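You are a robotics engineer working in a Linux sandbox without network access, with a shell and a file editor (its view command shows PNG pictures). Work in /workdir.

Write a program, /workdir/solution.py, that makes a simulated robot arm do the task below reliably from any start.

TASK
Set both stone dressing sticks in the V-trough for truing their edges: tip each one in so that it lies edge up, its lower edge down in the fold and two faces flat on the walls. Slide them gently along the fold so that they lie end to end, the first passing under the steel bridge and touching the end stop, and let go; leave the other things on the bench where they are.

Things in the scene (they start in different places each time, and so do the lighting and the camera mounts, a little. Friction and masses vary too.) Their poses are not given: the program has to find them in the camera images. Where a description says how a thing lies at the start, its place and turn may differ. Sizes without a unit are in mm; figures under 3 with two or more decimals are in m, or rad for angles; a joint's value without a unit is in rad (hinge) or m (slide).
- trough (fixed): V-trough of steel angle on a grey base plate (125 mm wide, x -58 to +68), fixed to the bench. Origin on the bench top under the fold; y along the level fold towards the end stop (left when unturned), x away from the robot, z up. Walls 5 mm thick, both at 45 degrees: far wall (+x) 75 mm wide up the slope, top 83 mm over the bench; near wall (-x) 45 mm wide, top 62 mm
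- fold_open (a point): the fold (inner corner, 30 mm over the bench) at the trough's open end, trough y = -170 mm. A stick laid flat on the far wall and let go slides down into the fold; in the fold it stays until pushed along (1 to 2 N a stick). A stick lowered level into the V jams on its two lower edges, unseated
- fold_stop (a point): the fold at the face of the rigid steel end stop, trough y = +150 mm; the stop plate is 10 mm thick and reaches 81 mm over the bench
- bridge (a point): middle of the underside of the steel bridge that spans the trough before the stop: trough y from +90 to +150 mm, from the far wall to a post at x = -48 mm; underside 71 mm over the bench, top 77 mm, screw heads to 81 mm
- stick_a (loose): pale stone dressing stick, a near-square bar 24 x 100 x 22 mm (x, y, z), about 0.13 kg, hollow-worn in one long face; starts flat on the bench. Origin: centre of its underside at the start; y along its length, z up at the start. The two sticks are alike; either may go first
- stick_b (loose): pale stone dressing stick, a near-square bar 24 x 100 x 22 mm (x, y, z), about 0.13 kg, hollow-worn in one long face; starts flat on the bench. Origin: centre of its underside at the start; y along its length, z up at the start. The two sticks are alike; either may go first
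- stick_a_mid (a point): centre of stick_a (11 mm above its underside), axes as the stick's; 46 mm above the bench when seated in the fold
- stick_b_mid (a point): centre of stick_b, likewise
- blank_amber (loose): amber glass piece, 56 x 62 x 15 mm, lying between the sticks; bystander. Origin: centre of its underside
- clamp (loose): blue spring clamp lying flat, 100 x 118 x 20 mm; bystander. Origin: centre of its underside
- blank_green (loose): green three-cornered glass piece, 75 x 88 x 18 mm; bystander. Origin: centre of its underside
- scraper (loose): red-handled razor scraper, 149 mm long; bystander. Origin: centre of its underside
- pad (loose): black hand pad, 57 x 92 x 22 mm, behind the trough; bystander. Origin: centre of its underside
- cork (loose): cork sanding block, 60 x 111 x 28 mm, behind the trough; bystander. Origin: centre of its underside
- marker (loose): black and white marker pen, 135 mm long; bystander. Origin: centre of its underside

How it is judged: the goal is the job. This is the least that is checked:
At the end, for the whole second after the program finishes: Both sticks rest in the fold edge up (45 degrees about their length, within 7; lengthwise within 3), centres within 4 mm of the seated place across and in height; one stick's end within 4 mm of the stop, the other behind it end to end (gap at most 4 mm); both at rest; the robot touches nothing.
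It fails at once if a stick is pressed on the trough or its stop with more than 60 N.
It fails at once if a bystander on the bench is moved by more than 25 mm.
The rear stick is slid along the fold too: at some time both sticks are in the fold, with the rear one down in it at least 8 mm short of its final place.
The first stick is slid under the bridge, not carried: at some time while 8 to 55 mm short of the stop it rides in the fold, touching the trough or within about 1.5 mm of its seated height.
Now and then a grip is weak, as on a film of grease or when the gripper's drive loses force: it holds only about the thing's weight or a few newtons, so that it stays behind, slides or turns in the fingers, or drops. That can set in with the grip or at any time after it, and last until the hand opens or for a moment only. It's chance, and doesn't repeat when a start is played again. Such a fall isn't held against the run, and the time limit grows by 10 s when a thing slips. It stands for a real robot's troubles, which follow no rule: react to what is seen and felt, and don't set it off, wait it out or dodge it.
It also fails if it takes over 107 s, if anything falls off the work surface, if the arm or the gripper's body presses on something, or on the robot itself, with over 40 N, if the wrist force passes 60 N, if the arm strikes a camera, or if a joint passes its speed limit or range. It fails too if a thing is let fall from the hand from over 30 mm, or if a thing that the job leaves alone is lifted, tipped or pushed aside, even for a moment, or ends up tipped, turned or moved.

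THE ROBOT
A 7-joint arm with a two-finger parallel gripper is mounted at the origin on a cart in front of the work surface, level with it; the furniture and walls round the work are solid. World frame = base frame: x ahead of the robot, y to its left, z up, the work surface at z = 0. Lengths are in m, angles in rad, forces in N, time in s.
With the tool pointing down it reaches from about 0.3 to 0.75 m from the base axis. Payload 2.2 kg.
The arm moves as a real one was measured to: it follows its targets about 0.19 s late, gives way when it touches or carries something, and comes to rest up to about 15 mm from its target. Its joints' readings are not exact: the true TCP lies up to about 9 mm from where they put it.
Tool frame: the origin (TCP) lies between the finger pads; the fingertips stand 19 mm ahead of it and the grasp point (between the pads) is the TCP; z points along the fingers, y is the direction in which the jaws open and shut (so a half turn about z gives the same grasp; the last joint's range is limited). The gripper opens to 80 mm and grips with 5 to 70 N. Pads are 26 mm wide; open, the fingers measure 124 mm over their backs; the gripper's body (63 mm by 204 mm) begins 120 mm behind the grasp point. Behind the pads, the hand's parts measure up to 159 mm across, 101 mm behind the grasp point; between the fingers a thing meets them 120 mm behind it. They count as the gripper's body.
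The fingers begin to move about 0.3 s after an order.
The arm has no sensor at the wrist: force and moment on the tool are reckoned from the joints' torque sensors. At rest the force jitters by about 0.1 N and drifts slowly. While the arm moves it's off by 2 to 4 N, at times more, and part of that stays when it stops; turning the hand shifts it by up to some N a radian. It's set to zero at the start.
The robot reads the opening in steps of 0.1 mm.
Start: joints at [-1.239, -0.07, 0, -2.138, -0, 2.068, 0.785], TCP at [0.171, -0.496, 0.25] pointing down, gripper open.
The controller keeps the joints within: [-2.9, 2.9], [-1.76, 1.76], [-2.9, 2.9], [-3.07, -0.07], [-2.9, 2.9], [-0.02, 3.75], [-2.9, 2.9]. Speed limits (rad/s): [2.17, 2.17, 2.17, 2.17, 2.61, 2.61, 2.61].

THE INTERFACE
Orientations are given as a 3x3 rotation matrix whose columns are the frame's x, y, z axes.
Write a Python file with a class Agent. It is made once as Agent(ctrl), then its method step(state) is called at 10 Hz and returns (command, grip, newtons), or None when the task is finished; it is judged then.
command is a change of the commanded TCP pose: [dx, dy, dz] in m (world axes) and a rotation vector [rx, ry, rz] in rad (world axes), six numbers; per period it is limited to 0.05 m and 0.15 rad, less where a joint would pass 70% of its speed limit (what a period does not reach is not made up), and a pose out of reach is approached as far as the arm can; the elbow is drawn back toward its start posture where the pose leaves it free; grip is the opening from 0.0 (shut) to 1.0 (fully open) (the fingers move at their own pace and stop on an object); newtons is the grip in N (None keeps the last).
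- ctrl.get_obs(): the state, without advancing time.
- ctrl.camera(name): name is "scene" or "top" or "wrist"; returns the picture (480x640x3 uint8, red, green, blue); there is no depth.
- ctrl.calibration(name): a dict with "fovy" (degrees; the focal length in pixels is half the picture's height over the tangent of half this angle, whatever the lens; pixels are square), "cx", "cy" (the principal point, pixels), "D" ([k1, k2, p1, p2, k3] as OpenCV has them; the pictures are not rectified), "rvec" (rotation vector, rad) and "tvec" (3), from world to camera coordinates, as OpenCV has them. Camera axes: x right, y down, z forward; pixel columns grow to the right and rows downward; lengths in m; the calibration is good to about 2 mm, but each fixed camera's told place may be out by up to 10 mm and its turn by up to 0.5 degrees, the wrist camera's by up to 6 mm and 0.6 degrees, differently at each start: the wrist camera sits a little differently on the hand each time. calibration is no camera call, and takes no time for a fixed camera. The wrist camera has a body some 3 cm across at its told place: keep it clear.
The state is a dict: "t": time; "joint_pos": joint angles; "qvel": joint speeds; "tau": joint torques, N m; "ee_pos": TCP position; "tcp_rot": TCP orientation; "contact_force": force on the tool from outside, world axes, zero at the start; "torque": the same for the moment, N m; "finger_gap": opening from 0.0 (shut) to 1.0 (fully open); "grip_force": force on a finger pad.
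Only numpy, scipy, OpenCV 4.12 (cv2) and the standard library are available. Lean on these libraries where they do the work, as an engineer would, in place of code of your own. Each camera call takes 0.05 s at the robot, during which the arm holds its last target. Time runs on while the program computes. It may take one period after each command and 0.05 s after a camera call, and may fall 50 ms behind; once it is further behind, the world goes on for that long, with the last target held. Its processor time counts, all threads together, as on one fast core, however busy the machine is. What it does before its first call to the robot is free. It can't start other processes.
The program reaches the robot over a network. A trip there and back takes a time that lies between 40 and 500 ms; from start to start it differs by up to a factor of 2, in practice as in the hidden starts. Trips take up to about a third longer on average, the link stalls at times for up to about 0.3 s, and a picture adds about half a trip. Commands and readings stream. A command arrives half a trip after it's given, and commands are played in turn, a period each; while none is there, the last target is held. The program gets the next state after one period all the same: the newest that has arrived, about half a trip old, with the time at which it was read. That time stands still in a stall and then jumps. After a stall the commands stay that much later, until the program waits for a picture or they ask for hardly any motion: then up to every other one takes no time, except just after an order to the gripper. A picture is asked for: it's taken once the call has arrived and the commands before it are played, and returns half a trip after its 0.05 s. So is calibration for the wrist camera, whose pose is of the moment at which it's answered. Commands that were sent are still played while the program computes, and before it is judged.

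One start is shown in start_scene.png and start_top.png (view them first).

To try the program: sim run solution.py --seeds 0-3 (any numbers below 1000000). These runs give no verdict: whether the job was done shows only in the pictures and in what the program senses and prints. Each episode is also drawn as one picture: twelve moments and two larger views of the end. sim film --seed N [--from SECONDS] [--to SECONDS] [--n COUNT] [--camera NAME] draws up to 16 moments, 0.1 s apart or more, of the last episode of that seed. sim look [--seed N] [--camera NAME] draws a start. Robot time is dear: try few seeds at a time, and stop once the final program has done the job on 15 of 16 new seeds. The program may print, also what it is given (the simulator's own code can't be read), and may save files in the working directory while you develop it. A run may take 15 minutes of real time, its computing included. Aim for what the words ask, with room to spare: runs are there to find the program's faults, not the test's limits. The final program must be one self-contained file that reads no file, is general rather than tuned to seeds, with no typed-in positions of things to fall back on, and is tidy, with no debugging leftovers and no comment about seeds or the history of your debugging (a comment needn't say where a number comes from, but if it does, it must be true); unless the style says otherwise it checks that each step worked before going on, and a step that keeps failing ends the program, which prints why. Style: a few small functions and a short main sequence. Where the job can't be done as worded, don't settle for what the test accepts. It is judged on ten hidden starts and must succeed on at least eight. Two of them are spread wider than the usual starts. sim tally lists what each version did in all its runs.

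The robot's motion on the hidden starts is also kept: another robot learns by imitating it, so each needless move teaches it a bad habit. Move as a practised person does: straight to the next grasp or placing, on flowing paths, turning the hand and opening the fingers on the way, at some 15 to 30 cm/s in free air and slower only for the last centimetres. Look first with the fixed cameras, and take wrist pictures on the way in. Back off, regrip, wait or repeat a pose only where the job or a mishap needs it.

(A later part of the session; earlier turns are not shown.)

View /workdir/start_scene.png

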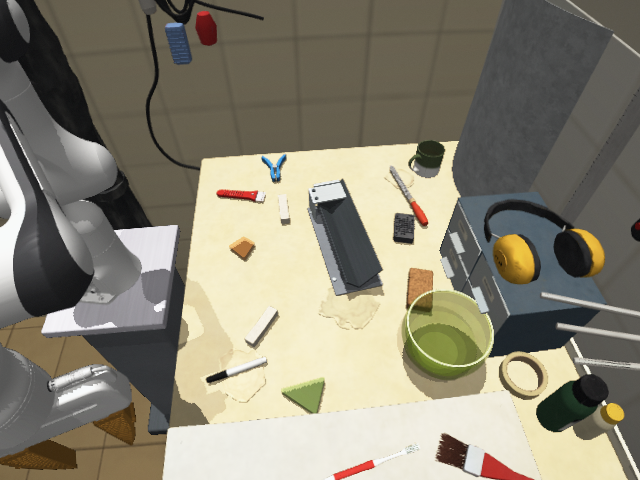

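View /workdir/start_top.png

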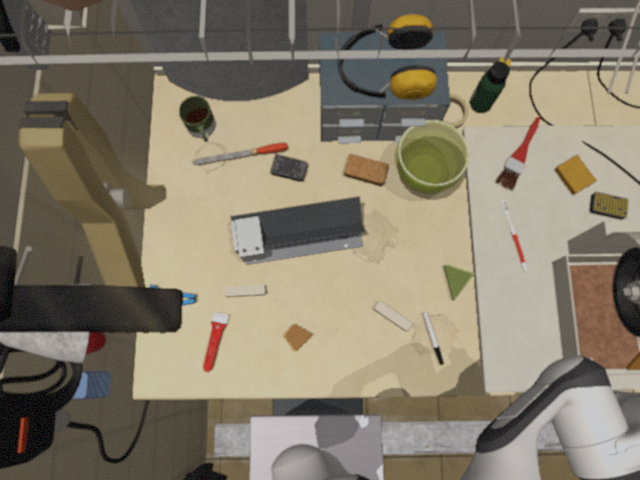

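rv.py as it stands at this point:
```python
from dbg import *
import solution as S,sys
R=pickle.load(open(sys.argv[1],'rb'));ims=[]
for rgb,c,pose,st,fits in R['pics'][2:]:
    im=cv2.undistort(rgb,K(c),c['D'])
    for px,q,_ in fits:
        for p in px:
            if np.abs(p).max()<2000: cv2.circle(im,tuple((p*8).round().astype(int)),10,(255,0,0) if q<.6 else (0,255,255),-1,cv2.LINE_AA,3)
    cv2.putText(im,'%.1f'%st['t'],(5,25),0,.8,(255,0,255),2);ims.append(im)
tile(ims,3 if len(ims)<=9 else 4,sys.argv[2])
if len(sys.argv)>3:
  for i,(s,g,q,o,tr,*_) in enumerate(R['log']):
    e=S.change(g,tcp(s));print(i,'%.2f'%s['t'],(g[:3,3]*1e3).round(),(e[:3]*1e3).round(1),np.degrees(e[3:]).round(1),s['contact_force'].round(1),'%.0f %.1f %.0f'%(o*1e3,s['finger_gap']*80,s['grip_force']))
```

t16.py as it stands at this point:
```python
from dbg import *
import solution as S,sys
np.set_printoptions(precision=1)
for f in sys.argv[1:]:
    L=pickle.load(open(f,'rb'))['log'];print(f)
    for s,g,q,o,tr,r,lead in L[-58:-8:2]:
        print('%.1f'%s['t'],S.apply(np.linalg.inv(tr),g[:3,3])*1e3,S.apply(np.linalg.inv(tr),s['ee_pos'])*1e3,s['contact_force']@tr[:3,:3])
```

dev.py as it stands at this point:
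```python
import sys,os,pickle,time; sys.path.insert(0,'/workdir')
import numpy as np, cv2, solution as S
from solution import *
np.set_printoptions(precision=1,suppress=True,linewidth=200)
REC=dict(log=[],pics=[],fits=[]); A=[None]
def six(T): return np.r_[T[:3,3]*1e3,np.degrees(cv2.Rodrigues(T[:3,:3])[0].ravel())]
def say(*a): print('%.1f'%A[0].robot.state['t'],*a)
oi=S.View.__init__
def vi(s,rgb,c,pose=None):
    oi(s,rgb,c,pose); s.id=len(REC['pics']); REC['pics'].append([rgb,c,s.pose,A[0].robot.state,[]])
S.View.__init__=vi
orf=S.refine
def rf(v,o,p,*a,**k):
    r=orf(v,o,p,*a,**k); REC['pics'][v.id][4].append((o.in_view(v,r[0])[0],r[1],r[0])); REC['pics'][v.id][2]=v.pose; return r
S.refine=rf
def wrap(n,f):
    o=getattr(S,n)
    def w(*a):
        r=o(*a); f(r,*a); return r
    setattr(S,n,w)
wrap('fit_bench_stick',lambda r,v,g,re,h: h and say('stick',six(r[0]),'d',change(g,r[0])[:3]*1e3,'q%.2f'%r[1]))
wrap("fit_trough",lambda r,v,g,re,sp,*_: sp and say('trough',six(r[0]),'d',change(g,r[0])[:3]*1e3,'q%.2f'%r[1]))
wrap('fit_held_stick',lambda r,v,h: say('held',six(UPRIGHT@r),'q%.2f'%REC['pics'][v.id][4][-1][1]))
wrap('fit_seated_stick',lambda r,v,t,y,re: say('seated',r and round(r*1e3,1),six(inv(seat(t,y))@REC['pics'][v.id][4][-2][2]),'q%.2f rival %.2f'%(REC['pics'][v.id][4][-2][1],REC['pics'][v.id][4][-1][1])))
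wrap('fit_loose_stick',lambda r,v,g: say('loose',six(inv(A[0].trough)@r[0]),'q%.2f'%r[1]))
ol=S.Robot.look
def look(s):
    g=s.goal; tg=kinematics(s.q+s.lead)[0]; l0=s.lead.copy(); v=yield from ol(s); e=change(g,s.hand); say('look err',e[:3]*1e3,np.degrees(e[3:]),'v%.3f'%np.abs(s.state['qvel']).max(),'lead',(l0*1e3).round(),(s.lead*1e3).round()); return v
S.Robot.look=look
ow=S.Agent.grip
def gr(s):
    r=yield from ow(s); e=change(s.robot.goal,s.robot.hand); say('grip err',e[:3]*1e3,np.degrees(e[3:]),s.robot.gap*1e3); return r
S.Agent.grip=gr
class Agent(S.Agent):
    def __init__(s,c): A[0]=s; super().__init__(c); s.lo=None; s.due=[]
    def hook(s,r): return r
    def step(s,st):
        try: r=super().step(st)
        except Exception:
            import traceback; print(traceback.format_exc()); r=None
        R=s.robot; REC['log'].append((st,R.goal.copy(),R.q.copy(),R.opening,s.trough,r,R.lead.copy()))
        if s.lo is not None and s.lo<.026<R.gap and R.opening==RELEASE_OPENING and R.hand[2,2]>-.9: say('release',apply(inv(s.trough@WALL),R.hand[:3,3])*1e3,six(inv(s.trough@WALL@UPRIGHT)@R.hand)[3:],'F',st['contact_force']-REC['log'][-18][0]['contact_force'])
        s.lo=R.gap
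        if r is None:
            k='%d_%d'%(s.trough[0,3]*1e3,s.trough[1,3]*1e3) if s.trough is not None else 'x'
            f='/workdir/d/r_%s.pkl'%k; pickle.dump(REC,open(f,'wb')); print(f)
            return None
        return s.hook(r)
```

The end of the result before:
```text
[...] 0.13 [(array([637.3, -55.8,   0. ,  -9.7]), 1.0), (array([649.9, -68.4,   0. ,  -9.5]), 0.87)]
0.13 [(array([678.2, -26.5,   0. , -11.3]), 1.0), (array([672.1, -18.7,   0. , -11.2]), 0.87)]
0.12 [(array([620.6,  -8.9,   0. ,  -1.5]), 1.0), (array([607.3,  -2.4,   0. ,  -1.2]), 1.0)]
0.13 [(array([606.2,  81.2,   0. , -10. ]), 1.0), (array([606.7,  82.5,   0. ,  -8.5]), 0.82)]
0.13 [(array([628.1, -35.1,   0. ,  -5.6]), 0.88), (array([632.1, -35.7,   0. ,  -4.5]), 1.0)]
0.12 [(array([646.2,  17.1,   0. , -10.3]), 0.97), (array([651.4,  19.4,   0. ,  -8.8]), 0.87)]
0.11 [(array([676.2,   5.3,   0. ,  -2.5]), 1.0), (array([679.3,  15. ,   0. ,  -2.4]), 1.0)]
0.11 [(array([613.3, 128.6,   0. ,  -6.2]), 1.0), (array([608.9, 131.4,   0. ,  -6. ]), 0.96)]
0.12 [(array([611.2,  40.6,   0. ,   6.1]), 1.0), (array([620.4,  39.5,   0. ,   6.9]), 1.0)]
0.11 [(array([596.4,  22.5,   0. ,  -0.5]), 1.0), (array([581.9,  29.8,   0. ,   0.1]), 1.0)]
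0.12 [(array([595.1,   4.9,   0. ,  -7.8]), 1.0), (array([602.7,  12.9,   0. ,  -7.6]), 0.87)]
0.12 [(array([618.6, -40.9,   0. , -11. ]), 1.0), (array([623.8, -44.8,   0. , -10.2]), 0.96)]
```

```bash
cd /workdir && export OMP_NUM_THREADS=1; sed -i "s/,'lead',(l0\*1e3).round(),(s.lead\*1e3).round())/)/" dev.py; sim run dev.py --seeds 8,10,11 || sim run dev.py --seeds 10-12
```

```text
seed 8: ran (64.66 s, 0.61 s of it while the program computed)
  peaks (forces smoothed over 0.04 s; joint_speed as a share of its limit): {'wrist_N': 25.97, 'joint_speed': 0.57}
  printed:
    5.1 look err [-1.4  0.2 -0.5] [-0.   0.   0.1] v0.033
    5.1 stick [ 475.2 -139.    12.6    0.     0.1  -66.8] d [ 0.2 -3.4  1.6] q1.00
    7.4 grip err [-0.2 -1.4  1.2] [ 0.1 -0.2  0.1] 22.817391304347826
    11.2 look err [ -8.7  -0.6 -13.4] [ 0.4  2.  -0. ] v0.006
    11.2 held [  0.3   0.9 -12.3   0.2   0.    0.1] q0.96
    11.2 trough [621.1  52.    3.   -1.4  -0.1   7.8] d [ 5.  11.9  3. ] q0.81
    13.6 release [41.7 21.8 27. ] [2.2 0.2 0.3] F [-0.2  1.9 -0.3]
    16.4 look err [-0.9 -1.3 -1.8] [ 0.4 -0.4  0.2] v0.007
    16.4 trough [622.3  39.4   0.2  -2.6  -0.3   8.4] d [  1.1 -12.6  -2.8] q0.79
    16.4 seated 27.6 [-0.7  6.6  1.8 -0.1 -0.  -0.2] q0.81 rival 0.51
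    19.0 look err [-6.2 -4.2 -5.6] [-0.4  1.1  0.1] v0.018
    19.0 stick [437.7 236.9  11.7   0.    0.   65.3] d [3.2 2.9 0.7] q1.00
    21.2 grip err [-4.8 -3.5 -0.5] [0.  0.6 0.2] 22.817391304347826
    25.1 look err [ -6.    2.8 -10.5] [-0.1  1.6  0.1] v0.008
    25.1 held [-0.4 -1.3 -9.7  0.   0.   0.2] q1.00
    25.1 trough [622.7  24.3   2.9  -2.9  -0.4   7.4] d [  0.5 -15.    2.7] q0.57
    27.6 release [ 44.6 -89.5  23.7] [ 0.2 -0.1  1.3] F [-1.8 -0.7  0.9]
    30.5 look err [ 7.3 -2.5  5. ] [-0.3 -1.7 -0.7] v0.031
    30.5 trough [621.2  39.4  -2.4  -1.7  -0.5   7.5] d [-1.5 15.1 -5.3] q1.00
    30.5 seated None [ -1.3 -18.4   2.9  -0.    0.    0. ] q0.45 rival 0.56
    The stick has not slid into the fold.
    32.5 look err [ 0.5 -1.2  1.4] [-0.3 -0.7 -0.6] v0.022
    32.5 loose [  -6.8 -119.6   63.8   -2.    60.7   -1. ] q0.97
    32.5 seated None [ 0.5 -0.5 -0.5  0.   0.   0.4] q0.28 rival 0.56
    34.6 look err [-4.1 -0.5 -8.2] [ 0.1  1.2 -0.6] v0.019
    34.6 loose [  -6.3 -110.2   50.2    0.5   36.5   -0.1] q0.92
    The grip failed at an opening of 6.1 mm.
    37.1 grip err [-0.3 -1.4 17.2] [-0.2 -0.6 -0.4] 6.121739130434782
    39.2 look err [ 7.  -7.2 10.9] [-0.7 -1.7 -0.7] v0.002
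    39.2 loose [  -7.3 -113.1   52.5   -0.8   30.9   -0.3] q0.90
    39.2 seated None [-3.5  0.3  6.6 -0.1  0.2  0.1] q0.93 rival 0.54
    41.3 look err [-5.   1.9 -7.6] [ 0.2  1.3 -0.3] v0.001
    41.3 loose [  -6.7 -110.4   49.1   -1.1   42.3   -0.5] q0.90
    The grip failed at an opening of 36.3 mm.
    45.1 grip err [-12.   -0.   16.7] [ 0.3  1.6 -0.3] 36.28521739130435
    47.1 look err [ 7.8 -6.1  9.7] [-0.6 -1.6 -0.7] v0.002
    47.1 loose [  -7.4 -113.    52.2    0.2   26.5   -0.2] q0.92
    47.1 seated None [-3.5  0.   6.3 -0.1  0.1 -0.1] q0.94 rival 0.58
    49.4 look err [-5.3  3.9 -8.2] [0.3 1.3 0. ] v0.001
    49.4 loose [  -6.8 -111.4   49.4    0.1   42.3   -0.1] q0.93
    The grip failed at an opening of 42.5 mm.
    53.1 grip err [-9.2  1.6 10.3] [0.3 1.3 0.2] 42.51826086956522
    55.3 look err [ 7.4 -5.   9.2] [-0.4 -1.6 -0.6] v0.002
    55.3 loose [  -7.4 -113.3   51.9    0.6   27.3   -0.1] q0.92
    55.3 seated None [-3.6  0.   6.2 -0.1  0.1 -0.1] q0.95 rival 0.62
    57.3 look err [-5.3  4.9 -8.1] [0.3 1.4 0.3] v0.005
    57.3 loose [  -6.8 -111.7   50.1    0.6   36.6    0.1] q0.93
    The grip failed at an opening of 42.6 mm.
    60.9 grip err [-9.1  1.3  8.8] [0.3 1.3 0.2] 42.6295652173913
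    63.1 look err [ 7.2 -4.9  8.9] [-0.4 -1.5 -0.6] v0.001
    63.1 loose [  -7.4 -113.7   51.6   -0.5   28.    -0.4] q0.93
    63.1 seated None [-3.6  0.1  6.4 -0.1  0.1 -0.1] q0.95 rival 0.61
    Giving up: a stick could not be seated in the fold.
    /workdir/d/r_621_39.pkl
seed 10: ran (38.9 s, 0.29 s of it while the program computed)
  peaks (forces smoothed over 0.04 s; joint_speed as a share of its limit): {'wrist_N': 9.98, 'joint_speed': 0.57}
  printed:
    5.2 look err [-2.9 -0.2 -0.6] [0.1 0.1 0.1] v0.019
    5.2 stick [ 433.7 -113.2   12.7   -0.    -0.1   49.1] d [  4.4 -11.8   1.7] q1.00
    7.5 grip err [ 0.2 -2.   1.4] [-0.  -0.1  0.1] 22.706086956521737
    11.8 look err [-5.8 -2.2 -7. ] [ 0.8  1.2 -0.3] v0.010
    11.8 held [ -0.   -3.2 -13.5   0.2   0.    0.1] q0.79
    11.8 trough [605.8   4.9   2.9  -1.4   0.1  -7.1] d [ 7.3 -4.1  2.9] q0.85
    14.1 release [40.7 29.3 27.6] [ 1.9  0.3 -0.4] F [ 0.3 -0.4  2.7]
    17.0 look err [5.2 2.8 1.2] [ 0.3 -1.2  0.4] v0.047
    17.0 trough [608.4  -6.   -2.2  -1.9  -0.   -6.9] d [  2.5 -10.9  -5.1] q0.75
    17.0 seated 23.9 [ 1.2  2.9  4.1 -0.  -0.   0.8] q0.82 rival 0.52
    19.5 look err [-7.8 -0.9 -6.2] [-0.4  1.3  0. ] v0.011
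    19.5 stick [437.1 161.4  13.3  -0.    0.1  25.5] d [  4.2 -10.8   2.3] q1.00
    21.7 grip err [-6.9 -1.6 -1.9] [-0.3  0.6 -0.4] 22.92869565217391
    25.4 look err [ -7.4   1.4 -11.8] [ 0.1  1.8 -0. ] v0.032
    25.4 held [ 0.1  1.1 -9.4 -0.1  0.   0.1] q0.78
    25.4 trough [602.3   2.9   2.6  -1.7  -0.3  -7.3] d [-6.   8.9  4.8] q0.60
    27.8 release [ 42.7 -90.   22.6] [3.7 0.3 0.5] F [ 0.1 -0.5  0.4]
    30.7 look err [1.3 2.9 0.1] [-0.2 -0.7 -0.2] v0.012
    30.7 trough [600.6  -3.9  -1.3  -1.3  -0.4  -7. ] d [-1.7 -6.8 -3.9] q1.00
    30.7 seated -90.6 [-0.4 -0.5  2.4 -0.  -0.  -0.1] q0.93 rival 0.40
    37.4 look err [10.4  1.4  7.7] [-0.4 -1.6  0.7] v0.002
    37.4 trough [604.4  -5.1  -0.2  -1.2  -0.3  -7.3] d [ 3.8 -1.3  1.1] q0.94
    37.4 seated -1.4 [-1.2 -1.4  1.5  0.   0.  -0. ] q0.71 rival 0.38
    Both sticks are seated end to end at the stop.
    /workdir/d/r_604_-5.pkl
seed 11: ran (38.79 s, 0.28 s of it while the program computed)
  peaks (forces smoothed over 0.04 s; joint_speed as a share of its limit): {'wrist_N': 9.88, 'joint_speed': 0.47}
  printed:
    5.4 look err [-1.5  0.1 -0.9] [ 0.   0.1 -0.2] v0.037
    5.4 stick [ 504.1 -246.3   13.    -0.    -0.     4.9] d [15.3 -4.7  2. ] q1.00
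    7.7 grip err [-0.6 -0.5  0.7] [ 0.2 -0.1  0.1] 22.817391304347826
    11.2 look err [ -9.7  -2.9 -14.4] [ 0.7  2.  -0.4] v0.002
    11.2 held [ -0.4   3.5 -10.7   0.2   0.    0.1] q1.00
    11.2 trough [641.7 -38.5   5.1  -1.8   0.1 -10. ] d [20.5  4.7  5.1] q0.89
    13.5 release [40.9 24.  24.9] [ 0.5  0.5 -0.6] F [-1.4  1.2 -1. ]
    16.3 look err [2.  5.1 0.7] [ 0.5 -1.   0.6] v0.045
    16.3 trough [643.6 -49.6   2.6  -3.    0.1  -9.2] d [  1.9 -11.   -2.5] q0.78
    16.3 seated 31.5 [-1.1 10.5  2.7 -0.1 -0.  -0.1] q0.82 rival 0.54
    19.3 look err [-7.7  1.  -4.2] [-0.5  1.   0.7] v0.004
    19.3 stick [399.2 185.2  12.5  -0.   -0.1 -57.1] d [17.8  4.   1.5] q1.00
    21.6 grip err [3.1 1.5 3.9] [ 0.2 -0.5  0.2] 22.706086956521737
    25.6 look err [ -6.9   1.4 -13.4] [0.4 2.  0.1] v0.009
    25.6 held [ -0.2  -4.5 -15.3   0.4   0.    0.1] q1.00
    25.6 trough [639.2 -43.1   3.   -2.7  -0.3 -10.3] d [-4.4  6.4  0.4] q0.64
    27.7 release [ 42.1 -71.3  27. ] [1.8 0.5 0.1] F [ 1.   0.6 -1.7]
    30.7 look err [2.9 4.1 1.3] [ 0.2 -0.9  0.4] v0.015
    30.7 trough [637.6 -45.7  -1.2  -1.6  -0.5  -9.8] d [-1.5 -2.6 -4.2] q1.00
    30.7 seated -84.9 [-0.5 -2.5  3.3 -0.  -0.   0. ] q0.86 rival 0.44
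    37.3 look err [10.9  1.1  8.8] [-0.5 -1.6  0.9] v0.001
    37.3 trough [640.9 -47.4   0.2  -1.3  -0.5 -10. ] d [ 3.2 -1.7  1.4] q0.94
    37.3 seated -1.6 [-1.6 -1.6  2.1 -0.   0.  -0.1] q0.74 rival 0.36
    Both sticks are seated end to end at the stop.
    /workdir/d/r_640_-47.pkl
seed 8 drawn, picture: /workdir/pics/film_30_8.png
seed 10 drawn, picture: /workdir/pics/film_30_10.png
seed 11 drawn, picture: /workdir/pics/film_30_11.png
3 run
```

```bash
cd /workdir && export OMP_NUM_THREADS=1; python3 rv.py d/r_621_39.pkl a.png; sim film --seed 8 --from 27.4 --to 28.9 --n 16 --camera wrist; python3 t16.py d/r_604_-5.pkl
```

View /workdir/a.png

```text
picture: /workdir/pics/part_3_8.png
d/r_604_-5.pkl
31.0 [   0.3 -163.1   95.8] [   1.3 -152.8  123.2] [ 3.3 -1.6  1.3]
31.2 [   0.1 -165.7   80.5] [   1.4 -152.5  123.4] [ 2.8 -1.5  0.3]
31.4 [   0.  -166.5   70.1] [   3.7 -152.4  123.4] [ 4.6 -1.4  0. ]
31.6 [   0.  -166.6   64. ] [   4.8 -158.4  113.9] [ 3.3 -0.7  1.9]
31.8 [  -0.  -166.6   63. ] [   3.9 -163.5   96.6] [ 5.9 -2.8  0.7]
32.0 [   0.  -162.3   63. ] [   2.4 -165.1   76.7] [ 4.6 -1.8 -0.6]
32.2 [   0.  -150.7   63. ] [   2.1 -164.9   70.6] [ 4.7 -1.9 -0.6]
32.5 [   0.  -139.1   63. ] [   1.7 -164.7   64.2] [ 2.1 -2.4  0. ]
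32.6 [   0.  -127.5   63. ] [   2.  -162.3   64.1] [ 2.8 -2.6  0.1]
32.8 [   0.  -115.9   63. ] [   1.4 -151.    62.6] [ 4.7 -2.1  1.3]
33.0 [   0.  -104.3   63. ] [   3.5 -138.1   62.9] [ 3.6 -2.1 -1.1]
33.2 [  0.  -92.7  63. ] [   4.5 -128.    63.8] [ 1.9 -3.7 -0.2]
33.5 [  0.  -81.2  63. ] [   4.7 -117.1   64. ] [ 4.  -4.3 -0.5]
33.6 [  0.  -70.8  63. ] [   5.  -106.1   64.3] [ 5.7 -2.5  0.1]
33.7 [  0.  -63.4  63. ] [   5.1 -100.6   64.4] [ 5.2 -3.3 -0.5]
34.0 [  0.  -58.1  63. ] [  5.3 -85.3  64.7] [ 4.6 -3.1  0.4]
34.2 [  0.  -53.3  63. ] [  5.  -72.   64.6] [ 3.9 -4.9  0.9]
34.4 [  0.  -48.4  63. ] [  4.6 -62.9  64.5] [ 4.  -3.6 -0.6]
34.6 [  0.  -44.5  63. ] [  4.5 -60.4  64.5] [ 4.3 -6.8 -0.4]
34.8 [  0. -43.  63.] [  4.5 -60.2  64.6] [ 3.9 -8.4  1. ]
35.0 [ -0.  -43.7  63. ] [  4.6 -60.   64.6] [  3.  -10.3   2.3]
35.2 [ -0.  -62.4  65.7] [  4.6 -59.8  64.7] [  2.3 -11.5   3. ]
35.3 [ -2.  -71.1 106.3] [  4.6 -59.8  64.7] [  1.7 -12.5   3.1]
35.6 [ -9.  -52.7 151.5] [  4.7 -59.8  64.7] [  1.6 -11.9   3.6]
35.8 [-12.6 -43.1 172.1] [  4.7 -60.8  64.7] [ 4.  -2.1  0.9]
```

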